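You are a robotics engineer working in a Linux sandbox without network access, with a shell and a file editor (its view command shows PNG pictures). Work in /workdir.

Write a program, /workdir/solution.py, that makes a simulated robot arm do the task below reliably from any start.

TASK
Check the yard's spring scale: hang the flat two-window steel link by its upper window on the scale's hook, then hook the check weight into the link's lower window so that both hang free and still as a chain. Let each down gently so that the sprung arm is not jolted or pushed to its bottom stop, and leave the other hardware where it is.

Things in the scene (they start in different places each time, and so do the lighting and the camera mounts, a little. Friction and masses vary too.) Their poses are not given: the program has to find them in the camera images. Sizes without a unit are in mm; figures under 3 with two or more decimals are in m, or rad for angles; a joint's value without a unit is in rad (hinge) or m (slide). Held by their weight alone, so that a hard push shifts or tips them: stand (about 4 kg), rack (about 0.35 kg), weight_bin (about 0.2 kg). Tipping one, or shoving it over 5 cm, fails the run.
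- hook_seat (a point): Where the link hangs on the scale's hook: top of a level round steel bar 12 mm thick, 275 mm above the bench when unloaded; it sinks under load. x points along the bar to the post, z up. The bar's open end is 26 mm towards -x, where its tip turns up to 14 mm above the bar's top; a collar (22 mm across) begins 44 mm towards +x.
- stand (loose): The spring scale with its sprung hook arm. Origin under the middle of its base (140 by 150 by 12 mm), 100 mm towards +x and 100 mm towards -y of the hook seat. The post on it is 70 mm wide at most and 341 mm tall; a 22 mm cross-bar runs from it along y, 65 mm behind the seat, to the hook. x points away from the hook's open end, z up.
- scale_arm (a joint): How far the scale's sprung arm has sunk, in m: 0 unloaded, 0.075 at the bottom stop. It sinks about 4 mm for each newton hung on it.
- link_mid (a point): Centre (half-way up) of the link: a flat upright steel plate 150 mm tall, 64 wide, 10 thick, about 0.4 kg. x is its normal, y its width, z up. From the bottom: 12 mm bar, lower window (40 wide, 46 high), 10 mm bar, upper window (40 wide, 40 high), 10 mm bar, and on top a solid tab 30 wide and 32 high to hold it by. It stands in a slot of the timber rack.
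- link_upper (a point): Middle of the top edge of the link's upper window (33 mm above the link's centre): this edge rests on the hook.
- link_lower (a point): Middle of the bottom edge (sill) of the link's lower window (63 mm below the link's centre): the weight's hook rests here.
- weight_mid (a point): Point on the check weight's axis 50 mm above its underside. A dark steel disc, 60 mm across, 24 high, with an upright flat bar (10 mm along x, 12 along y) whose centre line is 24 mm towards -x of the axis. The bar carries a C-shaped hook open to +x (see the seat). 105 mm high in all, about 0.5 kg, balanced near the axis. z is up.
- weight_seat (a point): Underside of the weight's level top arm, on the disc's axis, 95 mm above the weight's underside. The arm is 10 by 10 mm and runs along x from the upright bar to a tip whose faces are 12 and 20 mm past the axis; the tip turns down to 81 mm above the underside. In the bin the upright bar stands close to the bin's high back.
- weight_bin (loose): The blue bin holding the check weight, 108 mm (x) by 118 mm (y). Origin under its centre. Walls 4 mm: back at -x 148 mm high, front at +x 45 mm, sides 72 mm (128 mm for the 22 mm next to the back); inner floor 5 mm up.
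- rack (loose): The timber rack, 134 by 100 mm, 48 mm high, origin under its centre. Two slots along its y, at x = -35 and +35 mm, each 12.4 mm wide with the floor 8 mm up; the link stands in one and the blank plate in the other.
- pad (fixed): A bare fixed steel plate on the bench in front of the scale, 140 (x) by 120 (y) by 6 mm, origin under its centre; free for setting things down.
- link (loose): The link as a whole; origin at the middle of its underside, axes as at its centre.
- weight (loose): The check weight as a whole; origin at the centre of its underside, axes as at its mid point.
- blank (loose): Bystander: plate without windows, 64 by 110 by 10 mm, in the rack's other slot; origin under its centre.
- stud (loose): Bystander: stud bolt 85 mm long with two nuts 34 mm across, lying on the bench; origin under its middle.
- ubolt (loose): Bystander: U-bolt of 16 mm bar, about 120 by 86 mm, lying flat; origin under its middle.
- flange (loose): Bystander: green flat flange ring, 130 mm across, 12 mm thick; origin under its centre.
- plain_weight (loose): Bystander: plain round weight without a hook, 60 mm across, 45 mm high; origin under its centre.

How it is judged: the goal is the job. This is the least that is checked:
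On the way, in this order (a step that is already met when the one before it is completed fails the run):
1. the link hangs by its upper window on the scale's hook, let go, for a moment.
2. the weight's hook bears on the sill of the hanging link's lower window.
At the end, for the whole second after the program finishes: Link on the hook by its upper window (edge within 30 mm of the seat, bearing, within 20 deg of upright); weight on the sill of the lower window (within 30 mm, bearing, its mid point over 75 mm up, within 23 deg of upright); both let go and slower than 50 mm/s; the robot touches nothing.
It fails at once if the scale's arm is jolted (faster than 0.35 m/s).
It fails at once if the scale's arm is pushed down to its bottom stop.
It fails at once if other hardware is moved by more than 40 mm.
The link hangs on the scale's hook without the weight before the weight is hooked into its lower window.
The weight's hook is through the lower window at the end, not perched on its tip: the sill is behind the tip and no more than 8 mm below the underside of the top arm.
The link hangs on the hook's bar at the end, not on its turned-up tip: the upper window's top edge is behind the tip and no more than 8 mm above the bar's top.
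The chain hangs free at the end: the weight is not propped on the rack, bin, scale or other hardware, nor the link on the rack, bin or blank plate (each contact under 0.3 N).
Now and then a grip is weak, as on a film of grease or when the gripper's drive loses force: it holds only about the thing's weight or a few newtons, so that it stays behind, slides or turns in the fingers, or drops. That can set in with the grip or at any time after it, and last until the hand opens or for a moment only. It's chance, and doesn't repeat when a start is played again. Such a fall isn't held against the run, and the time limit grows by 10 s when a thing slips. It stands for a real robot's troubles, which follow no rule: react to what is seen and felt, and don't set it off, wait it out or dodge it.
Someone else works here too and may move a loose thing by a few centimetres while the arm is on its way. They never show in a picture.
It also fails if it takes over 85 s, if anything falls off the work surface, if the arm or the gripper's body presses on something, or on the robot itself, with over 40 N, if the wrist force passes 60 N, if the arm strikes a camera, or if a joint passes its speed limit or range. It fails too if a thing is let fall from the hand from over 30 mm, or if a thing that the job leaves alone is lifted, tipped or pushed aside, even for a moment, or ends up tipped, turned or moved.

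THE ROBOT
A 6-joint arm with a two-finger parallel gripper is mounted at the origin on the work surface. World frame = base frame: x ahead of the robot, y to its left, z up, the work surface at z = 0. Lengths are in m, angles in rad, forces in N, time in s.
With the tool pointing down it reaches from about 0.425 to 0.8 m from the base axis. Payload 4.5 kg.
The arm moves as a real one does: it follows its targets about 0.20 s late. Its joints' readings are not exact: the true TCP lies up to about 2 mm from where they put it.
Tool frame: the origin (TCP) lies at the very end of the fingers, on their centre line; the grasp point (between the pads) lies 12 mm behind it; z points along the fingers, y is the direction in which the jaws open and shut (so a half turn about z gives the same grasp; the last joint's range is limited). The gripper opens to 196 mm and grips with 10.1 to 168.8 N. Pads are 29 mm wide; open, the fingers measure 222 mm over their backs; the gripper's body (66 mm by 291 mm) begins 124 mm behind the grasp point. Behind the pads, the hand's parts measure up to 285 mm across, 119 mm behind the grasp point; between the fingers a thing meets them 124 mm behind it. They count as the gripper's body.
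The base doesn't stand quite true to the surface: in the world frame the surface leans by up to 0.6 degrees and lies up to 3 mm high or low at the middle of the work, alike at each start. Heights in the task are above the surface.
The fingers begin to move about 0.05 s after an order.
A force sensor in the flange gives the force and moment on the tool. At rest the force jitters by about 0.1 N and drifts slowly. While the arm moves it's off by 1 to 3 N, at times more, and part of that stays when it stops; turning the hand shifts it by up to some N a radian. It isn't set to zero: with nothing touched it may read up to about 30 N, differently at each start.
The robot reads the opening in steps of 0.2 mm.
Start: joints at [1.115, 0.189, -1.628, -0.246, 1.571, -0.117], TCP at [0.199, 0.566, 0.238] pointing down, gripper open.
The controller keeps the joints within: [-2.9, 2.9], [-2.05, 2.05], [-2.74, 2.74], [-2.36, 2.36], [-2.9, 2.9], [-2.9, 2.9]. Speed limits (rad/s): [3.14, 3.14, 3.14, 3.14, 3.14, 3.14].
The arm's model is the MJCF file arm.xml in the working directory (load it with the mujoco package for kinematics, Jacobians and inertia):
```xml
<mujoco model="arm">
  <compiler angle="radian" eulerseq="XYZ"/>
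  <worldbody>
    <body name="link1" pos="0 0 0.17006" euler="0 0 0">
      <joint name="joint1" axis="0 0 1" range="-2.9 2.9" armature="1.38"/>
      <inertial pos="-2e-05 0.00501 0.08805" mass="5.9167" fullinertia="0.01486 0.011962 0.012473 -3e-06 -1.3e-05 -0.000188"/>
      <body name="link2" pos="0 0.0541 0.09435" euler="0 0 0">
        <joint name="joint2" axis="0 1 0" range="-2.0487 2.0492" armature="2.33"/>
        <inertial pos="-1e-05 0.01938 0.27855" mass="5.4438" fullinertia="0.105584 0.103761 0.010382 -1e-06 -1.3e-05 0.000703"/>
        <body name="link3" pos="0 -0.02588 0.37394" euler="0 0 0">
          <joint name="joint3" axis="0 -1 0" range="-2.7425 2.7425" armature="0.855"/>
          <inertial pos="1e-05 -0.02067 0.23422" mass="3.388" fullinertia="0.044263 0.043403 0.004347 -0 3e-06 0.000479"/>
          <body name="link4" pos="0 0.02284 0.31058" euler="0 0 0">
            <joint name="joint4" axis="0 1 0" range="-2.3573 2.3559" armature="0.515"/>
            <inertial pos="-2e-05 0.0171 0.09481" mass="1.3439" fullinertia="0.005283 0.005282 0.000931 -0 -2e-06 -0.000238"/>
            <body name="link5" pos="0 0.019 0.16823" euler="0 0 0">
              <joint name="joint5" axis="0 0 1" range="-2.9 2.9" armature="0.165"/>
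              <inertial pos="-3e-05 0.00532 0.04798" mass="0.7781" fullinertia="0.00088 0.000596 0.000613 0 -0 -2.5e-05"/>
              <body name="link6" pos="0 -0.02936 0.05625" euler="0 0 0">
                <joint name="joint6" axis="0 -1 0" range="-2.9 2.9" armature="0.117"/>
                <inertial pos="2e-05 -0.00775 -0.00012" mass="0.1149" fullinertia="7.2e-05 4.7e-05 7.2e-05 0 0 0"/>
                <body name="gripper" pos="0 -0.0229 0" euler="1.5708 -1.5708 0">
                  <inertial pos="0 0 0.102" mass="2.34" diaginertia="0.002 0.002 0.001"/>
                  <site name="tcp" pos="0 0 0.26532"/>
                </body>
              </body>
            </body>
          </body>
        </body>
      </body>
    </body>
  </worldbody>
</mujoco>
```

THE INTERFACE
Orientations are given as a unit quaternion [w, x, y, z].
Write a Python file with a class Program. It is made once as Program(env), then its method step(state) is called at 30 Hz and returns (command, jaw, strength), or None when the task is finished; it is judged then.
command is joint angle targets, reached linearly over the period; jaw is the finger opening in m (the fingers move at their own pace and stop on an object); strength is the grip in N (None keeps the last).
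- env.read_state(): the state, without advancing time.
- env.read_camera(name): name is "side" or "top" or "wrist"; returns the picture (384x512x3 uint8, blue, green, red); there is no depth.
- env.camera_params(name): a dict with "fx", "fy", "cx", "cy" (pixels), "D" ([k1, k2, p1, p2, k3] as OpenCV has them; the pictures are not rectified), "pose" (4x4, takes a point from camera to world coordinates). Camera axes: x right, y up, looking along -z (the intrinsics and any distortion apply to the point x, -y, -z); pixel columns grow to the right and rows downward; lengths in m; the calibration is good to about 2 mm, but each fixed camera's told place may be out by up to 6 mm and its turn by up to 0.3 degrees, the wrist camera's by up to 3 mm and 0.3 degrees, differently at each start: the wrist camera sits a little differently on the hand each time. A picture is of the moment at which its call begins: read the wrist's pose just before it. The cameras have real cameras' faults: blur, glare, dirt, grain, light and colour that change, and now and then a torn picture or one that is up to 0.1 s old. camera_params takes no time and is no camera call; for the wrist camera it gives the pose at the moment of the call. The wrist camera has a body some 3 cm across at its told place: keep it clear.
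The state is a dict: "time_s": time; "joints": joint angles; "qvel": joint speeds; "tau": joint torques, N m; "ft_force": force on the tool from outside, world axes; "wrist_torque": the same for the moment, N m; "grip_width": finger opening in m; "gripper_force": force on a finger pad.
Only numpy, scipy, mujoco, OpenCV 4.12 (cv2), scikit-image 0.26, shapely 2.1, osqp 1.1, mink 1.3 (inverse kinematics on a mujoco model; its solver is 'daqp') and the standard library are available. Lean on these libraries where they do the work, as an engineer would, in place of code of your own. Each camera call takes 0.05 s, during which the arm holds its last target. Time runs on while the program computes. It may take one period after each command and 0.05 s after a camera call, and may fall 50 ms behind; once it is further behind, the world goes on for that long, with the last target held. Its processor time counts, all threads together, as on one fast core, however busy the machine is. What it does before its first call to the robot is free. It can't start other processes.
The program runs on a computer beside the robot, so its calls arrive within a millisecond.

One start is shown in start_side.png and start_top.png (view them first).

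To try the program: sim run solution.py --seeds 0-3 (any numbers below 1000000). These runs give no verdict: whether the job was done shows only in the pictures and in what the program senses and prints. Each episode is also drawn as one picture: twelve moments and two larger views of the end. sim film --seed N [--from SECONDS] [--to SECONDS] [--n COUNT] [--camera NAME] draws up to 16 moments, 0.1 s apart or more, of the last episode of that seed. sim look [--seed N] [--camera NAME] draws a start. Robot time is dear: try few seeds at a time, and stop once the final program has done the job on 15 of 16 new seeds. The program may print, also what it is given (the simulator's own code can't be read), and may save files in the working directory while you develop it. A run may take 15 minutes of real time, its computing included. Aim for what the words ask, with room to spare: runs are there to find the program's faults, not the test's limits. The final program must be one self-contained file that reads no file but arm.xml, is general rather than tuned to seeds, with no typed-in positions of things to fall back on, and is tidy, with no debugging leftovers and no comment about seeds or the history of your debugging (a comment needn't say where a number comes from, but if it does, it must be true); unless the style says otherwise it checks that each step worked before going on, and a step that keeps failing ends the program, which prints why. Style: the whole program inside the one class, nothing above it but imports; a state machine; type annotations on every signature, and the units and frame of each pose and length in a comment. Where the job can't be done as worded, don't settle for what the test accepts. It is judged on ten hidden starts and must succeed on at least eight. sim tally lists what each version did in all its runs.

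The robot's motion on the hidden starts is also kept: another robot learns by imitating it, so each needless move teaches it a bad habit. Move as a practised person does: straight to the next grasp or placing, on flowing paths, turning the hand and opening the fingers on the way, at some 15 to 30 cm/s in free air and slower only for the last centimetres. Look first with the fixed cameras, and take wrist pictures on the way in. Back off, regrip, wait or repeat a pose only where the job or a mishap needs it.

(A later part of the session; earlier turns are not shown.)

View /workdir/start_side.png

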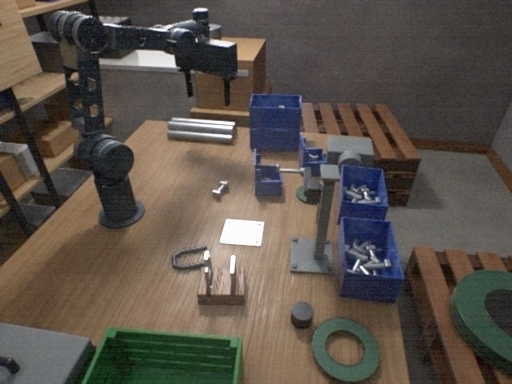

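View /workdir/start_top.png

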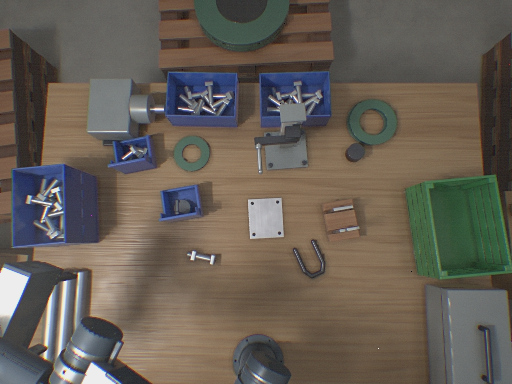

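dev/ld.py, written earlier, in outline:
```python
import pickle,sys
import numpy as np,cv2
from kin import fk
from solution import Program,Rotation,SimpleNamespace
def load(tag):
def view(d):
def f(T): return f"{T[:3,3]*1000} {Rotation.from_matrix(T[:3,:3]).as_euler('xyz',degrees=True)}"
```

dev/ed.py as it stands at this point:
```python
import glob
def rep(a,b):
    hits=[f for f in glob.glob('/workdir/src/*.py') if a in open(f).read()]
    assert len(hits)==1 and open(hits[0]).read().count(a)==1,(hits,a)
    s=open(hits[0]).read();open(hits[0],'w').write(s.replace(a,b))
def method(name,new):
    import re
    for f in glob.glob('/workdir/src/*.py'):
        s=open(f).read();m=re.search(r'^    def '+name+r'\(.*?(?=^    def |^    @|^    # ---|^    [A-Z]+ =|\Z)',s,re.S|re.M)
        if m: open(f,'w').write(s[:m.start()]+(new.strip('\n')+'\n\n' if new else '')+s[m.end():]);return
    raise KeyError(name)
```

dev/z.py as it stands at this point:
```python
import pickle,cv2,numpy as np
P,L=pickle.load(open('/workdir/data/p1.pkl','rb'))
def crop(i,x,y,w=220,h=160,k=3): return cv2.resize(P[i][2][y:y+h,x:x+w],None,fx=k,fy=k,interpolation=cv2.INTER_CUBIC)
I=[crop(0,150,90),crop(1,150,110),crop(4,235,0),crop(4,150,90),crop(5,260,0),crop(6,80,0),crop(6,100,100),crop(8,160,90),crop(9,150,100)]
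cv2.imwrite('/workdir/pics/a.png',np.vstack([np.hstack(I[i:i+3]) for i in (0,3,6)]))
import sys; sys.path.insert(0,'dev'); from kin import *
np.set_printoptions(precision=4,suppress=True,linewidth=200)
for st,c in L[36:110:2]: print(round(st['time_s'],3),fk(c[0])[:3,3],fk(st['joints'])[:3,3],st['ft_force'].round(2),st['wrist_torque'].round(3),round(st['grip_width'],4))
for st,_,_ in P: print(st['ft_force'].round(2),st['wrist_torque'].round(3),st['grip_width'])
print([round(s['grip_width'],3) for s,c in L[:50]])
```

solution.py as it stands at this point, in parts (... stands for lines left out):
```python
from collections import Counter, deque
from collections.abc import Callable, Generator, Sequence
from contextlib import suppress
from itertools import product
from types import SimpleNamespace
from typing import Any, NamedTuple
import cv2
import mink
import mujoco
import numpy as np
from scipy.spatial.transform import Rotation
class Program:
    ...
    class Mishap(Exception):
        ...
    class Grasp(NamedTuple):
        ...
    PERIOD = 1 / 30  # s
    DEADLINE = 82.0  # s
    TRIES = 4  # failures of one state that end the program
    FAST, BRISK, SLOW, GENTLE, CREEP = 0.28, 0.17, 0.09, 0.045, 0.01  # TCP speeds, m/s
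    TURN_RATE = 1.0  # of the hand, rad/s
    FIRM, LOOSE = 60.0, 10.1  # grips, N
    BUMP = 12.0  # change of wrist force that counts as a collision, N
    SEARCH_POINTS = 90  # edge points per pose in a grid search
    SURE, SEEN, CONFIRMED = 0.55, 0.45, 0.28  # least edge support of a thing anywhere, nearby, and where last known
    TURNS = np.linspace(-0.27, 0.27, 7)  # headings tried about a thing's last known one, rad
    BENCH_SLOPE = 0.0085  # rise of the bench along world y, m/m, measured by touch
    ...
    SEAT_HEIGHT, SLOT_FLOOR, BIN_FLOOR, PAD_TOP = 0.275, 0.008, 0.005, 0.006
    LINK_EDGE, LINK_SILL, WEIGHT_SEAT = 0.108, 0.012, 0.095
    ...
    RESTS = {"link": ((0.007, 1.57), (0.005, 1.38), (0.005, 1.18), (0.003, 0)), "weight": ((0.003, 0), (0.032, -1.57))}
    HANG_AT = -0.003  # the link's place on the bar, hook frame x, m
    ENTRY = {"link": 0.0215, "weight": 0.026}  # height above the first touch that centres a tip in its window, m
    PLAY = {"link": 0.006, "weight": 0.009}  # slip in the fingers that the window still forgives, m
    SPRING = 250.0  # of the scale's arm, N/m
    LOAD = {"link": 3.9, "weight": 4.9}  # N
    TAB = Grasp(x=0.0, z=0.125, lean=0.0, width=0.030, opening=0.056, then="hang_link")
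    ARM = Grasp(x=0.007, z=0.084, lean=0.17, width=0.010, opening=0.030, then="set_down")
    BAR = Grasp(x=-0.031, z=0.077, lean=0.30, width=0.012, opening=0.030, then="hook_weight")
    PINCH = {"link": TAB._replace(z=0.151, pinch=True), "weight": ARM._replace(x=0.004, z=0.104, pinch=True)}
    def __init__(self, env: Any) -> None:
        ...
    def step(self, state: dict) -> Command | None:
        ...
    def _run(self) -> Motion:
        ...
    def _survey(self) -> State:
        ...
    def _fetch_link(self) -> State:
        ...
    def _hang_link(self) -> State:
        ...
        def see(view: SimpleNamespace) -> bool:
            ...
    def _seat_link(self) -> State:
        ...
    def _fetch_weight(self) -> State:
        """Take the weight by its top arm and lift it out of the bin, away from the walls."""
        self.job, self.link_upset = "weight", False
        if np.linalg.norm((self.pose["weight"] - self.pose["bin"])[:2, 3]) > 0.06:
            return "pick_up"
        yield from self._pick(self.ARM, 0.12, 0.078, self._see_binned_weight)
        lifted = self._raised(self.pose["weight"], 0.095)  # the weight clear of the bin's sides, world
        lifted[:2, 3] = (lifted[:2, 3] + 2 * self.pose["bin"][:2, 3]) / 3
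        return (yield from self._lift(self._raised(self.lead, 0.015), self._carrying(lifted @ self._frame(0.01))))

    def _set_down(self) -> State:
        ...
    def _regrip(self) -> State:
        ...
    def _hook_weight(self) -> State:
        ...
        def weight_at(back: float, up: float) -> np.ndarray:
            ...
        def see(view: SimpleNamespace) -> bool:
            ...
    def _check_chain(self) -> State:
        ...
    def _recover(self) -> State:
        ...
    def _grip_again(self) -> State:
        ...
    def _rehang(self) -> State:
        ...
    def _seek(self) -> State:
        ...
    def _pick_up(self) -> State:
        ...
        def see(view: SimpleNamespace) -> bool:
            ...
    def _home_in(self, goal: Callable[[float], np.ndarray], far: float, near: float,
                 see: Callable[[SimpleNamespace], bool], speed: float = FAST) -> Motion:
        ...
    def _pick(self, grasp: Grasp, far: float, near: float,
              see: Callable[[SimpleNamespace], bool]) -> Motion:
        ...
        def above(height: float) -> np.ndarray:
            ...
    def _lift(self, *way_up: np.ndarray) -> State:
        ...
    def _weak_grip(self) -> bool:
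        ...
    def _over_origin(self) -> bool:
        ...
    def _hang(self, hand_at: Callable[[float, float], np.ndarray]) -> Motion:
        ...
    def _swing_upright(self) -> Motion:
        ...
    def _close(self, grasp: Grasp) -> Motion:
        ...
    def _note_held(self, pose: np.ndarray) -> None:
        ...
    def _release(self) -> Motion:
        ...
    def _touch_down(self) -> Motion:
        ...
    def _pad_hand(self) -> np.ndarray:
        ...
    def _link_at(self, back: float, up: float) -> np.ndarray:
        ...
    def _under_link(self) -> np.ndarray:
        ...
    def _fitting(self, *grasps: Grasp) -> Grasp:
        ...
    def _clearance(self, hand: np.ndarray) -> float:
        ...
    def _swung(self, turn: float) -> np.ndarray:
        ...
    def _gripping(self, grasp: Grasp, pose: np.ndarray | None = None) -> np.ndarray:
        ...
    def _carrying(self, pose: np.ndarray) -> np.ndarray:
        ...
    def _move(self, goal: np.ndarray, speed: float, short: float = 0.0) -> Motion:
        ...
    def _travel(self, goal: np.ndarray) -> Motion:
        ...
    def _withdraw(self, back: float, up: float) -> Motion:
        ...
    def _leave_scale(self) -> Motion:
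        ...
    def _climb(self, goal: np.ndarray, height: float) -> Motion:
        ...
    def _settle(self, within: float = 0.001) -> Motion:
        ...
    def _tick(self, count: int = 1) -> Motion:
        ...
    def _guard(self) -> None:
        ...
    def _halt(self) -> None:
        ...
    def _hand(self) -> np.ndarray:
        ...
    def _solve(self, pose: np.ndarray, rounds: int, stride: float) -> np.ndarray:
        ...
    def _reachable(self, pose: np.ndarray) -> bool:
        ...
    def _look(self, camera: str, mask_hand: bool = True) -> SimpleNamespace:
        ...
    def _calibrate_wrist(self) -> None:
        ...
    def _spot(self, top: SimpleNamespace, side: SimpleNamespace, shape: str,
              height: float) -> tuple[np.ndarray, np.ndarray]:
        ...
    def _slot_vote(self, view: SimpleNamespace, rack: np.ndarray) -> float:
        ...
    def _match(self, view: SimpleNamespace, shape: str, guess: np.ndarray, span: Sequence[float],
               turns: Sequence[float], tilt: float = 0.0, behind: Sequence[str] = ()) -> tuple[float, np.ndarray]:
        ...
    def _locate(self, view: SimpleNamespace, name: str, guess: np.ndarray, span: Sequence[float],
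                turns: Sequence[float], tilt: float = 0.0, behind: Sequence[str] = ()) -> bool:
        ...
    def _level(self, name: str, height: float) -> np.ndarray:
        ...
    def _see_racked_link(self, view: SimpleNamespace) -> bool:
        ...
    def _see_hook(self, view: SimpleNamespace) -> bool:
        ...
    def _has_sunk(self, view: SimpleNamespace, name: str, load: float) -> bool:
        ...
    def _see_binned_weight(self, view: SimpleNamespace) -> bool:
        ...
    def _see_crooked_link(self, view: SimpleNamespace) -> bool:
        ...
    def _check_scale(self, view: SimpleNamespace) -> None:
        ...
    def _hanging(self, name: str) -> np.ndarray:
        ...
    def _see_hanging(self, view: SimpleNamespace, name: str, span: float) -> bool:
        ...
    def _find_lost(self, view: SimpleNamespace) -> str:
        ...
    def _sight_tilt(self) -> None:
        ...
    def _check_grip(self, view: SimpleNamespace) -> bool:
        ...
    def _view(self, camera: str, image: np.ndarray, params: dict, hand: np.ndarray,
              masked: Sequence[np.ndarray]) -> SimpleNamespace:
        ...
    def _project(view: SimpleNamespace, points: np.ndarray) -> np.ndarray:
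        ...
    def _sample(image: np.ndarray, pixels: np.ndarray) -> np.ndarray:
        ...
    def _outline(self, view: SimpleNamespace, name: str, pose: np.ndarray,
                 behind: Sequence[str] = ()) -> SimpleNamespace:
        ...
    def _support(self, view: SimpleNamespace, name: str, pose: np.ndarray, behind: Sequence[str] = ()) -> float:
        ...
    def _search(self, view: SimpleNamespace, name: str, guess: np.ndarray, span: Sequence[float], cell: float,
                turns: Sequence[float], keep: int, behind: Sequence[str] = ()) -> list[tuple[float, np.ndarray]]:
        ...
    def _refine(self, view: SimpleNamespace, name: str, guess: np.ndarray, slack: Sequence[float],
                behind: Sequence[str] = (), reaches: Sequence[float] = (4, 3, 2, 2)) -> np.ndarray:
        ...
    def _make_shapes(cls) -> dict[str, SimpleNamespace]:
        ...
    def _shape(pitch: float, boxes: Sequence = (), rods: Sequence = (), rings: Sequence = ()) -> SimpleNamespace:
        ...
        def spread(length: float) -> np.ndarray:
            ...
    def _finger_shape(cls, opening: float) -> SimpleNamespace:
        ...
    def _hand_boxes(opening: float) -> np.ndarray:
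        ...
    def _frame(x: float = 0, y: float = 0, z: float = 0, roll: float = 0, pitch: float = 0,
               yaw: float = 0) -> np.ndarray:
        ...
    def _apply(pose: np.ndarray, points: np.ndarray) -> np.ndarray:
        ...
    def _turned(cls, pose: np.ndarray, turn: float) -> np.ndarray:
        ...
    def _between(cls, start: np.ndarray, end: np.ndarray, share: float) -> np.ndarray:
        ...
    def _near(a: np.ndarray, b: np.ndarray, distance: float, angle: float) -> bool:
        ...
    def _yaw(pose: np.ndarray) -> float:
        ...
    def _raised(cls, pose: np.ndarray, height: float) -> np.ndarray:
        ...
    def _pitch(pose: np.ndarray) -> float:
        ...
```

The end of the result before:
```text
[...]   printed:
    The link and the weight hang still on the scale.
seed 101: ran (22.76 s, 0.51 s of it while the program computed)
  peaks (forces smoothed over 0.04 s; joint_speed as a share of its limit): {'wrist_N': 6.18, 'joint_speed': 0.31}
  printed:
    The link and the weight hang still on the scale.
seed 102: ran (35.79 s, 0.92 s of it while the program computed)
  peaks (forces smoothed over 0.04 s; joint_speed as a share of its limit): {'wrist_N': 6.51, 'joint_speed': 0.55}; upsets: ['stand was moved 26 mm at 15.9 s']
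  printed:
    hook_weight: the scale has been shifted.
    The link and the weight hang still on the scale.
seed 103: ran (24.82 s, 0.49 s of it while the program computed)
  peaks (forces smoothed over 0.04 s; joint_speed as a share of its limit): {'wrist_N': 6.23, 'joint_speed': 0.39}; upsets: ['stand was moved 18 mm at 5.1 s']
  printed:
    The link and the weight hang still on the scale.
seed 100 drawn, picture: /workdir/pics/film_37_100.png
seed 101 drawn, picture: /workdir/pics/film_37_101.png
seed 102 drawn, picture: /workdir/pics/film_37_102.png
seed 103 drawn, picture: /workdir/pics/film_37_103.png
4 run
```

```bash
cd /workdir; cat > dev/ends.py <<'E'
import sys,glob,cv2,numpy as np,os
I=[]
for s in sys.argv[1:]:
    im=cv2.imread(max(glob.glob(f'/workdir/pics/film_*_{s}.png'),key=os.path.getmtime))
    t=np.hstack([im[675:975,150:480],cv2.resize(im[500:620,1020:1140],(300,300),interpolation=cv2.INTER_CUBIC),im[730:1030,720:1060]]);cv2.putText(t,s,(5,25),0,.8,(0,255,255),2);I.append(t)
cv2.imwrite('/workdir/pics/a.png',np.vstack([np.hstack(I[i:i+2]) for i in range(0,len(I),2)]))
E
md5sum solution.py; sim run solution.py --seeds 104-107 | sed 's/(forces smoothed.*limit)//'; python dev/ends.py 100 101 102 103 104 105 106 107
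```

View /workdir/pics/a.png

```text
5b251e5eff6f9a9fcd1d44bf10094b87  solution.py
seed 104: ran (22.29 s, 0.46 s of it while the program computed)
  peaks : {'wrist_N': 7.99, 'joint_speed': 0.32}
  printed:
    The link and the weight hang still on the scale.
seed 105: ran (25.19 s, 0.49 s of it while the program computed)
  peaks : {'wrist_N': 8.36, 'joint_speed': 0.31}
  printed:
    regrip: the grip is weak.
    The link and the weight hang still on the scale.
seed 106: ran (22.61 s, 0.47 s of it while the program computed)
  peaks : {'wrist_N': 8.47, 'joint_speed': 0.3}
  printed:
    The link and the weight hang still on the scale.
seed 107: ran (22.16 s, 0.49 s of it while the program computed)
  peaks : {'wrist_N': 7.06, 'joint_speed': 0.29}
  printed:
    The link and the weight hang still on the scale.
seed 104 drawn, picture: /workdir/pics/film_41_104.png
seed 105 drawn, picture: /workdir/pics/film_41_105.png
seed 106 drawn, picture: /workdir/pics/film_41_106.png
seed 107 drawn, picture: /workdir/pics/film_41_107.png
4 run
```

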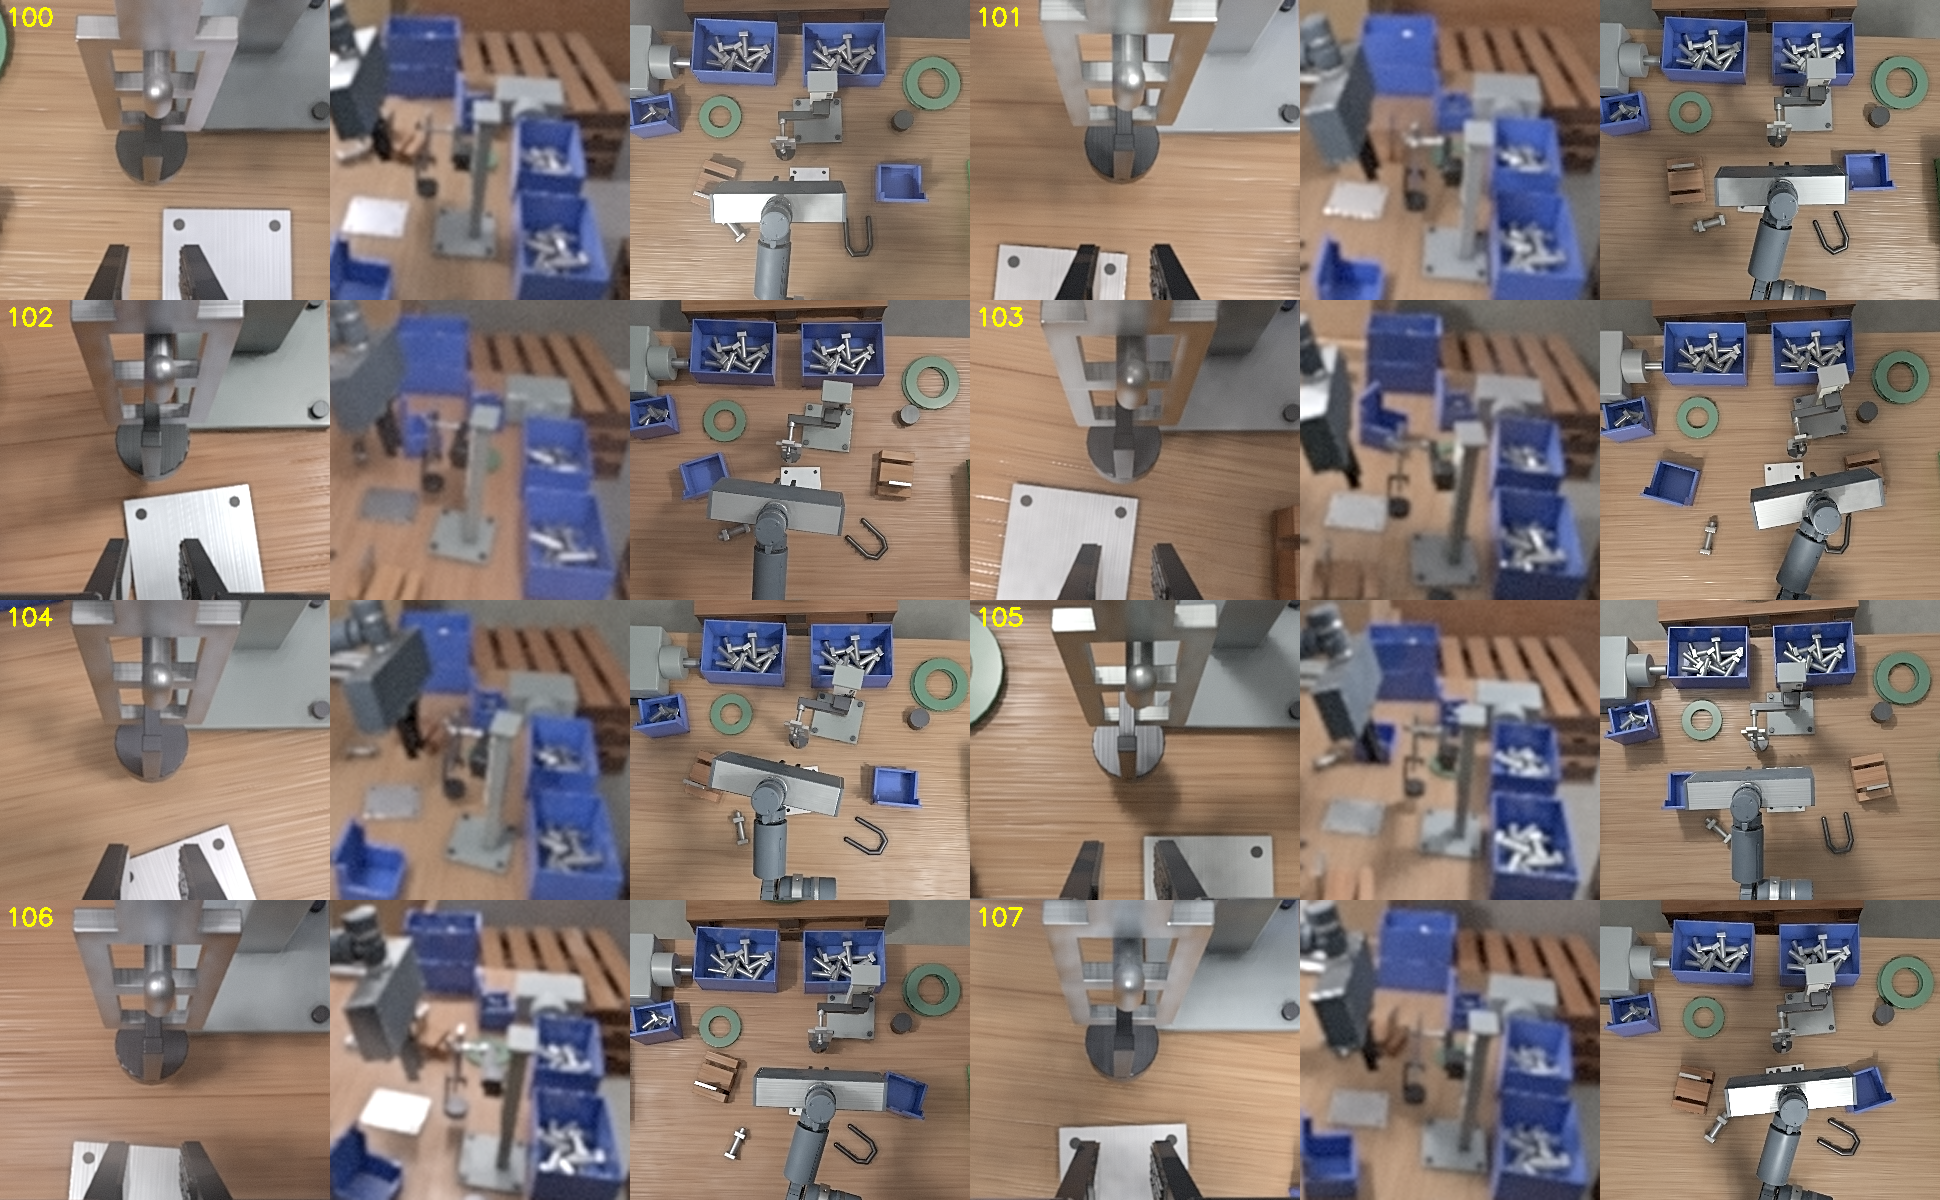

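```bash
cd /workdir; sim run solution.py --seeds 108-111 | sed 's/(forces smoothed.*limit)//' | grep -v drawn; sim run solution.py --seeds 112-115 | sed 's/(forces smoothed.*limit)//' | grep -v drawn; python dev/ends.py 108 109 110 111 112 113 114 115
```

View /workdir/pics/a.png

```text
seed 108: ran (36.83 s, 0.96 s of it while the program computed)
  peaks : {'wrist_N': 7.07, 'joint_speed': 0.47}; upsets: ['stand was moved 27 mm at 15.7 s']
  printed:
    hook_weight: the scale has been shifted.
    The link and the weight hang still on the scale.
seed 109: ran (22.11 s, 0.51 s of it while the program computed)
  peaks : {'wrist_N': 7.06, 'joint_speed': 0.32}
  printed:
    The link and the weight hang still on the scale.
seed 110: ran (22.78 s, 0.45 s of it while the program computed)
  peaks : {'wrist_N': 6.69, 'joint_speed': 0.31}
  printed:
    The link and the weight hang still on the scale.
seed 111: ran (22.3 s, 0.48 s of it while the program computed)
  peaks : {'wrist_N': 7.55, 'joint_speed': 0.29}
  printed:
    The link and the weight hang still on the scale.
4 run
seed 112: ran (24.33 s, 0.47 s of it while the program computed)
  peaks : {'wrist_N': 8.3, 'joint_speed': 0.31}
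  printed:
    The link and the weight hang still on the scale.
seed 113: ran (23.92 s, 0.46 s of it while the program computed)
  peaks : {'wrist_N': 8.13, 'joint_speed': 0.31}
  printed:
    The link and the weight hang still on the scale.
seed 114: ran (24.06 s, 0.46 s of it while the program computed)
  peaks : {'wrist_N': 7.17, 'joint_speed': 0.3}
  printed:
    The link and the weight hang still on the scale.
seed 115: ran (22.52 s, 0.42 s of it while the program computed)
  peaks : {'wrist_N': 8.0, 'joint_speed': 0.29}
  printed:
    The link and the weight hang still on the scale.
4 run
```

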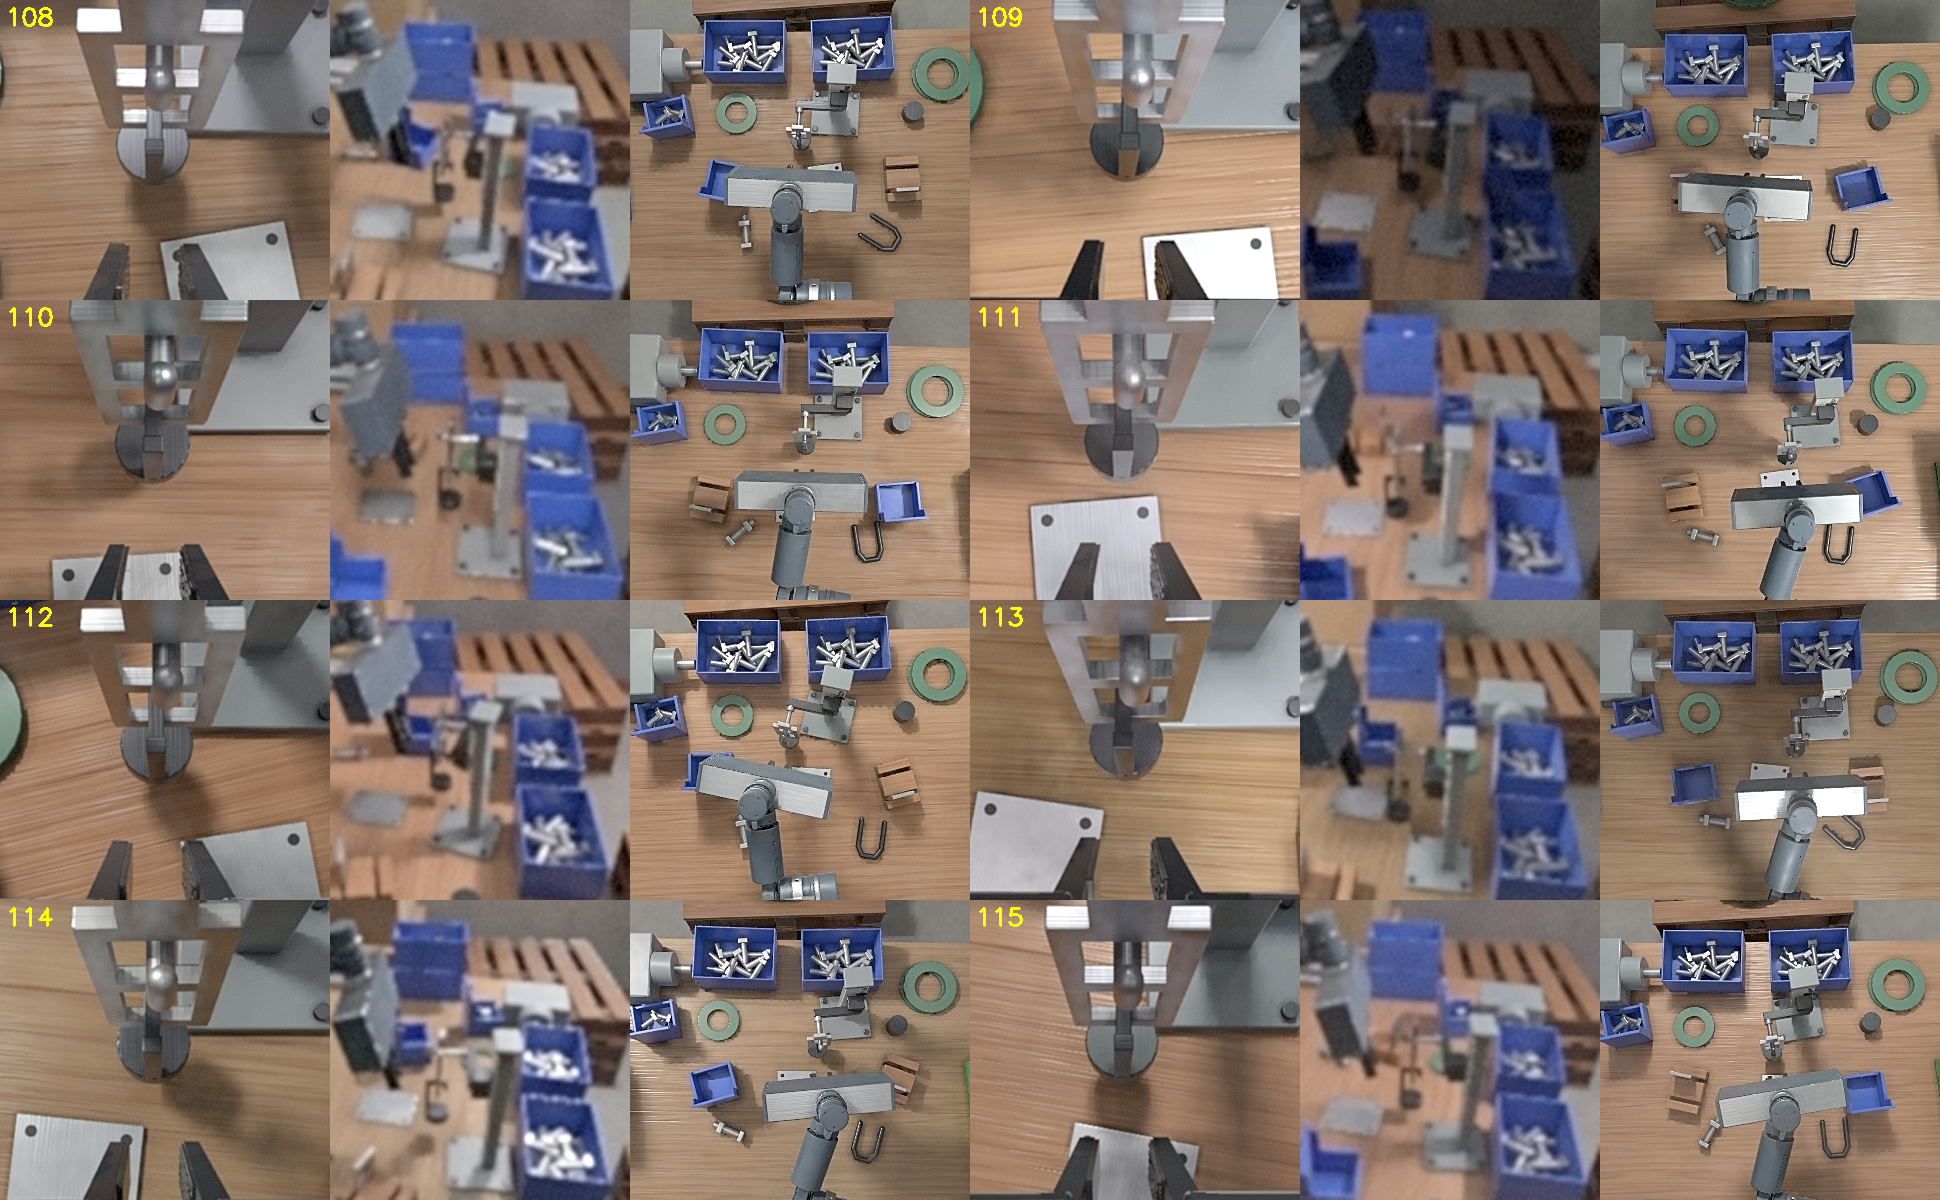

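```bash
cd /workdir; md5sum solution.py; sim tally | tail -8; python - <<'E'
import ast,re
s=open('solution.py').read();t=ast.parse(s)
print({type(n).__name__ for n in t.body[:-1]},t.body[-1].name)
F=[n for n in ast.walk(t) if isinstance(n,ast.FunctionDef)]
print('unannotated',[n.name for n in F if not n.returns or any(a.annotation is None and a.arg not in('self','cls') for a in n.args.args)])
print('unused',[n.name for n in F if len(re.findall(r'\b'+n.name+r'\b',s))<2],[c for c in set(re.findall(r'\b[A-Z_]{3,}\b',s)) if s.count(c)<2])
print(re.findall(r'seed|debug|open\(|pickle',s))
E
```

```text
5b251e5eff6f9a9fcd1d44bf10094b87  solution.py
version 16, dev/t_10a.py: 1 runs, on seeds 10; peak wrist force 8 N, highest fall 1 mm, largest shift of a thing to be left alone 0 mm
version 17, dev/t_11a.py: 1 runs, on seeds 11; peak wrist force 9 N, highest fall 1 mm, largest shift of a thing to be left alone 0 mm
version 18, dev/t_0w.py: 1 runs, on seeds 0; peak wrist force 7 N, highest fall 5 mm, largest shift of a thing to be left alone 53 mm
version 19, dev/t_6k.py: 1 runs, on seeds 6; peak wrist force 9 N, highest fall 0 mm, largest shift of a thing to be left alone 1 mm
version 20, dev/t_20.py: 1 runs, on seeds 20; peak wrist force 7 N, highest fall 0 mm, largest shift of a thing to be left alone 0 mm
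version 21, dev/t_21.py: 1 runs, on seeds 21; peak wrist force 8 N, highest fall 0 mm, largest shift of a thing to be left alone 0 mm
version 22, dev/t_22.py: 1 runs, on seeds 22; peak wrist force 8 N, highest fall 0 mm, largest shift of a thing to be left alone 0 mm
version 23, solution.py as it stands: 16 runs, on seeds 100-115; peak wrist force 9 N, highest fall 0 mm, largest shift of a thing to be left alone 4 mm
{'ImportFrom', 'Import'} Program
unannotated []
unused ['__init__'] ['LUT']
[]
```

```bash
cd /workdir; sim tally | cut -c1-260; python - <<'E'
import sys;sys.path.insert(0,'dev')
from ld import *
L,P,T=load('0w');print('\n'.join(t for t in T if '==' in t or '!!' in t))
E
sim film --seed 0 --from 13 --to 24 --n 12 --camera side
```

View /workdir/pics/film_29_0.png

```text
versions 1-11: 22 runs
version 12, dev/t_3.py: 1 runs, on seeds 3; peak wrist force 8 N, highest fall 0 mm, largest shift of a thing to be left alone 0 mm
version 13, dev/t_4.py: 1 runs, on seeds 4; peak wrist force 6 N, highest fall 0 mm, largest shift of a thing to be left alone 0 mm
version 14, dev/t_8.py: 1 runs, on seeds 8; peak wrist force 7 N, highest fall 0 mm, largest shift of a thing to be left alone 0 mm
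version 15, dev/t_10a.py: 1 runs, on seeds 10; peak wrist force 6 N, highest fall 12 mm, largest shift of a thing to be left alone 0 mm
version 16, dev/t_10a.py: 1 runs, on seeds 10; peak wrist force 8 N, highest fall 1 mm, largest shift of a thing to be left alone 0 mm
version 17, dev/t_11a.py: 1 runs, on seeds 11; peak wrist force 9 N, highest fall 1 mm, largest shift of a thing to be left alone 0 mm
version 18, dev/t_0w.py: 1 runs, on seeds 0; peak wrist force 7 N, highest fall 5 mm, largest shift of a thing to be left alone 53 mm
version 19, dev/t_6k.py: 1 runs, on seeds 6; peak wrist force 9 N, highest fall 0 mm, largest shift of a thing to be left alone 1 mm
version 20, dev/t_20.py: 1 runs, on seeds 20; peak wrist force 7 N, highest fall 0 mm, largest shift of a thing to be left alone 0 mm
version 21, dev/t_21.py: 1 runs, on seeds 21; peak wrist force 8 N, highest fall 0 mm, largest shift of a thing to be left alone 0 mm
version 22, dev/t_22.py: 1 runs, on seeds 22; peak wrist force 8 N, highest fall 0 mm, largest shift of a thing to be left alone 0 mm
version 23, solution.py as it stands: 16 runs, on seeds 100-115; peak wrist force 9 N, highest fall 0 mm, largest shift of a thing to be left alone 4 mm
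  0.00 == survey
  0.66 == fetch_link
  4.66 == hang_link
  6.11 == seat_link
  8.66 == fetch_weight
 13.04 == set_down
 19.27 !! INJECTED topple
 19.27 == recover
 19.34 == seek
 20.31 == pick_up
 26.68 == set_down
 29.97 == regrip
 31.32 == hook_weight
 35.28 == check_chain
picture: /workdir/pics/part_1_0.png
```

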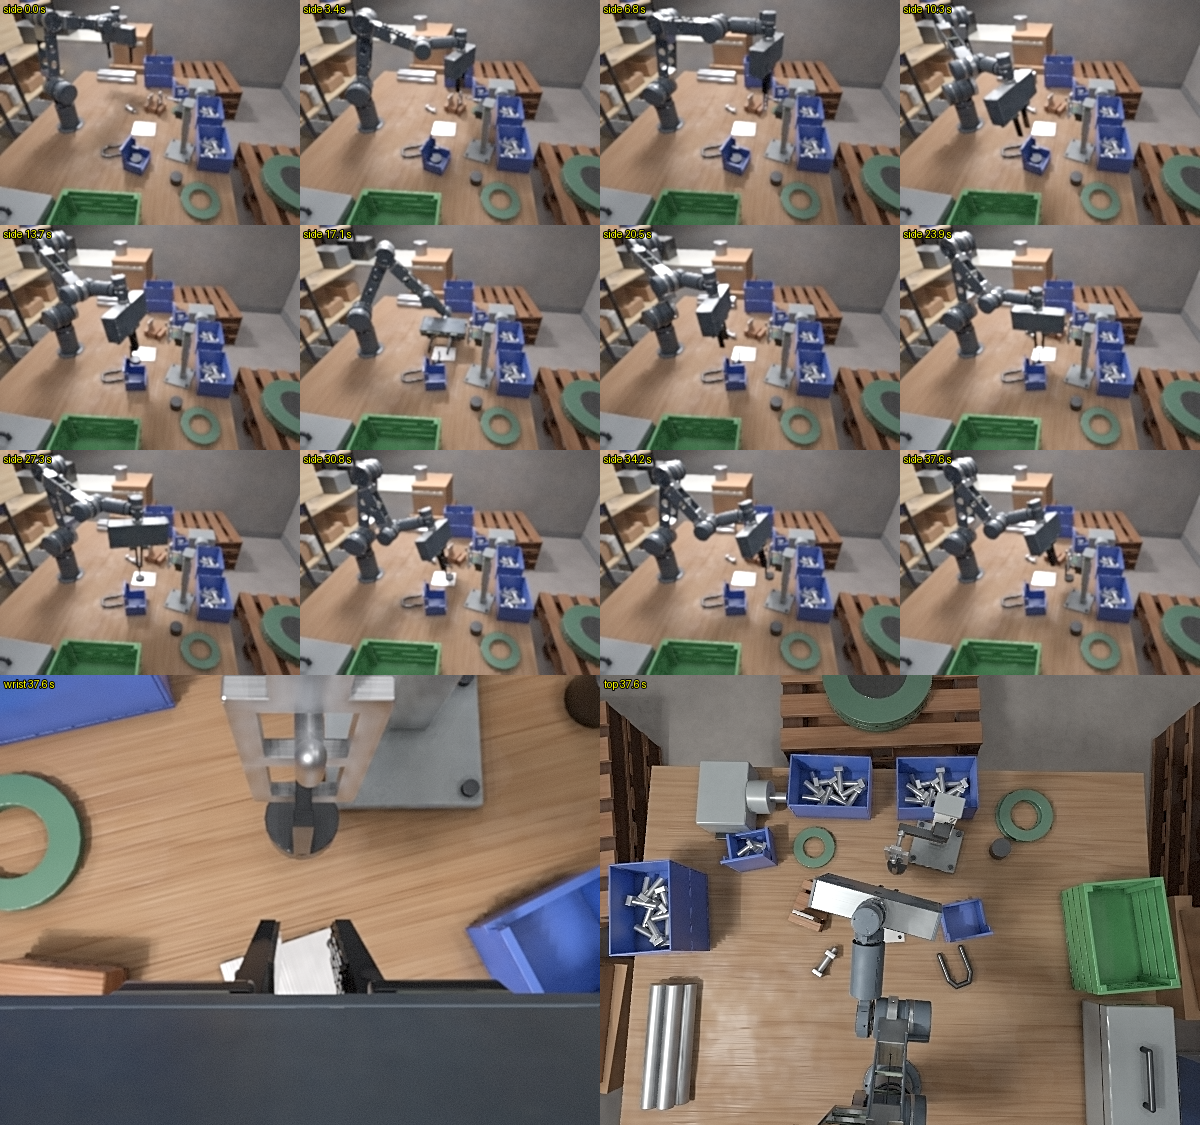

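```bash
cd /workdir; for s in $(seq 100 115); do sim film --seed $s --from 0 --to 40 --n 2 --camera top; done | awk '{print $2}' > /tmp/l; cat > dev/binpath.py <<'E'
from ld import *
rng=np.random.default_rng(0)
for mode in('now','new'):
    G=[]
    for k in range(400):
        g=rng.choice([-1,1]);B=p._frame(rng.uniform(.47,.53),g*rng.uniform(.25,.3),0,yaw=rng.uniform(-.33,.33));W=B@p._frame(rng.uniform(-.017,-.012),rng.uniform(-.018,.018),.005,yaw=rng.uniform(-.2,.2))
        U=p._raised(W,.095)
        if mode=='now':U[:2,3]=(U[:2,3]+2*B[:2,3])/3;U=U@p._frame(.01)
        else:U[:2,3]=p._apply(B,np.array([.03,0,0]))[:2]
        O=p._frame(rng.uniform(.5,.53),rng.uniform(-.04,.04),.096);way=[p._raised(W,.015),U,O];F=p._frame(roll=np.pi)
        X=np.array([(np.linalg.inv(B)@p._between(a@F,b@F,t))[:3,3] for a,b in zip(way,way[1:]) for t in np.linspace(0,1,40)])[10:]
        gap=1
        for b in p.shapes['bin'].boxes:
            x=X[X[:,2]<b[2,1]+.005][:,:2]
            if len(x):gap=min(gap,np.linalg.norm(x-np.clip(x,b[:2,0],b[:2,1]),axis=1).min()-.03)
        G.append(gap*1000)
    print(mode,'gap mm min/5%/median',np.percentile(G,[0,5,50]))
E
python dev/binpath.py; python - <<'E'
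import cv2,numpy as np
I=[]
for f in open('/tmp/l').read().split():
    im=cv2.imread(f);h=im.shape[0];w=h*4//3;a,b=im[:,:w],im[:,w:2*w];d=cv2.convertScaleAbs(cv2.absdiff(a,b),alpha=3)[int(.25*h):int(.75*h),int(.22*w):int(.78*w)];d=cv2.resize(d,(480,320));cv2.putText(d,f[-7:-4],(5,20),0,.7,(0,255,255),2);I.append(d)
print(im.shape);cv2.imwrite('pics/a.png',np.vstack([np.hstack(I[i:i+4]) for i in range(0,16,4)]))
E
```

View /workdir/pics/a.png

```text
now gap mm min/5%/median [-8.   1.6 10.9]
new gap mm min/5%/median [10.5 12.2 15.8]
(450, 1200, 3)
```

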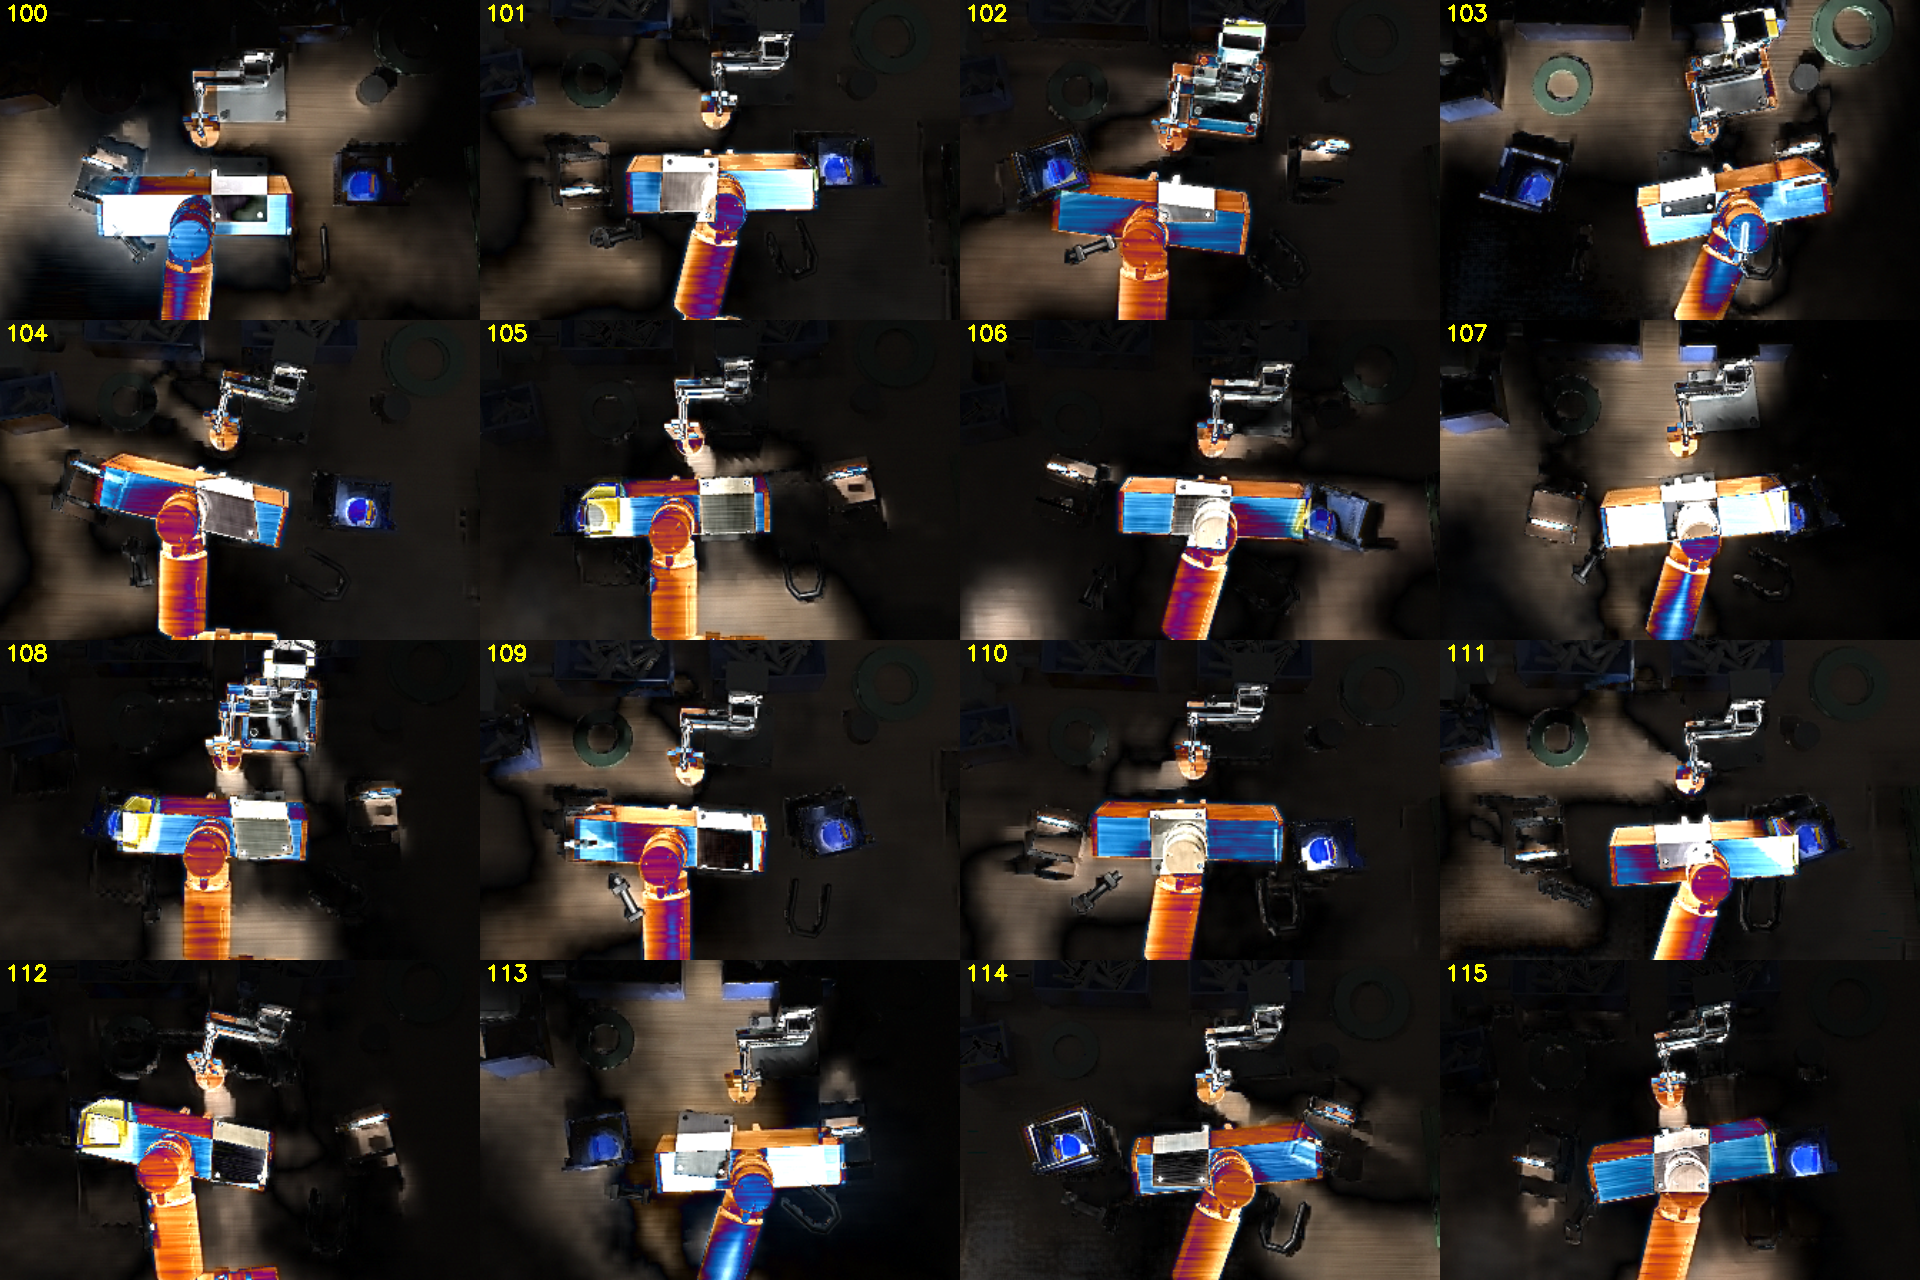

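```bash
cd /workdir/dev; python - <<'E'
from ed import *
rep('''        lifted[:2, 3] = (lifted[:2, 3] + 2 * self.pose["bin"][:2, 3]) / 3
''','''        lifted[:2, 3] = (self.pose["bin"] @ self._frame(0.028))[:2, 3]  # and well ahead of their high rear ends
''')
rep("self._carrying(lifted @ self._frame(0.01))","self._carrying(lifted)")
E
cd ..; cat src/*.py > solution.py; sed -i 's/\[.03,0,0\]/[.028,0,0]/' dev/binpath.py; python dev/binpath.py; python - <<'E'
import sys;sys.path.insert(0,'dev')
from ld import *
P=load('21')[1];d=[x for x in P if x['state']=='set_down'][0];view(d);p._halt();rng=np.random.default_rng(1);G=[]
for k in range(300):
    g=rng.choice([-1,1]);B=p.pose['bin']=p._frame(rng.uniform(.47,.53),g*rng.uniform(.25,.3),0,yaw=rng.uniform(-.33,.33));W=B@p._frame(-.014,0,.005,yaw=rng.uniform(-.2,.2))
    p.pose['hook']=p._frame(rng.uniform(.575,.66),rng.uniform(-.06,.07),.275,yaw=rng.uniform(-.26,.26));p.pose['link']=p._hanging('link');p.pose['pad']=p._frame(rng.uniform(.465,.495),rng.uniform(-.04,.04),0)
    U=p._raised(W,.095);U[:2,3]=(B@p._frame(.028))[:2,3];h=p._pad_hand();way=[p._carrying(p._raised(W,.04)@p._frame(.013)),p._carrying(U),p._raised(h,.09),h]
    G.append(1000*min(p._clearance(p._between(a,b,t)) for a,b in zip(way,way[1:]) for t in np.linspace(0,1,12)))
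print('hand gap',np.percentile(G,[0,1,5,50]))
E
md5sum solution.py; sim run solution.py --seeds 114 | sed 's/(forces smoothed.*limit)//'; sim tally | tail -1
```

```text
now gap mm min/5%/median [-8.   1.6 10.9]
new gap mm min/5%/median [ 9.  12.1 16. ]
hand gap [ 0.   0.  12.  19.7]
05baa91cb9d7c0d5397e5f8a9a0c9435  solution.py
seed 114: ran (24.17 s, 0.47 s of it while the program computed)
  peaks : {'wrist_N': 7.17, 'joint_speed': 0.3}
  printed:
    The link and the weight hang still on the scale.
seed 114 drawn, picture: /workdir/pics/film_50_114.png
1 run
version 24, solution.py as it stands: 1 runs, on seeds 114; peak wrist force 7 N, highest fall 0 mm, largest shift of a thing to be left alone 0 mm
```

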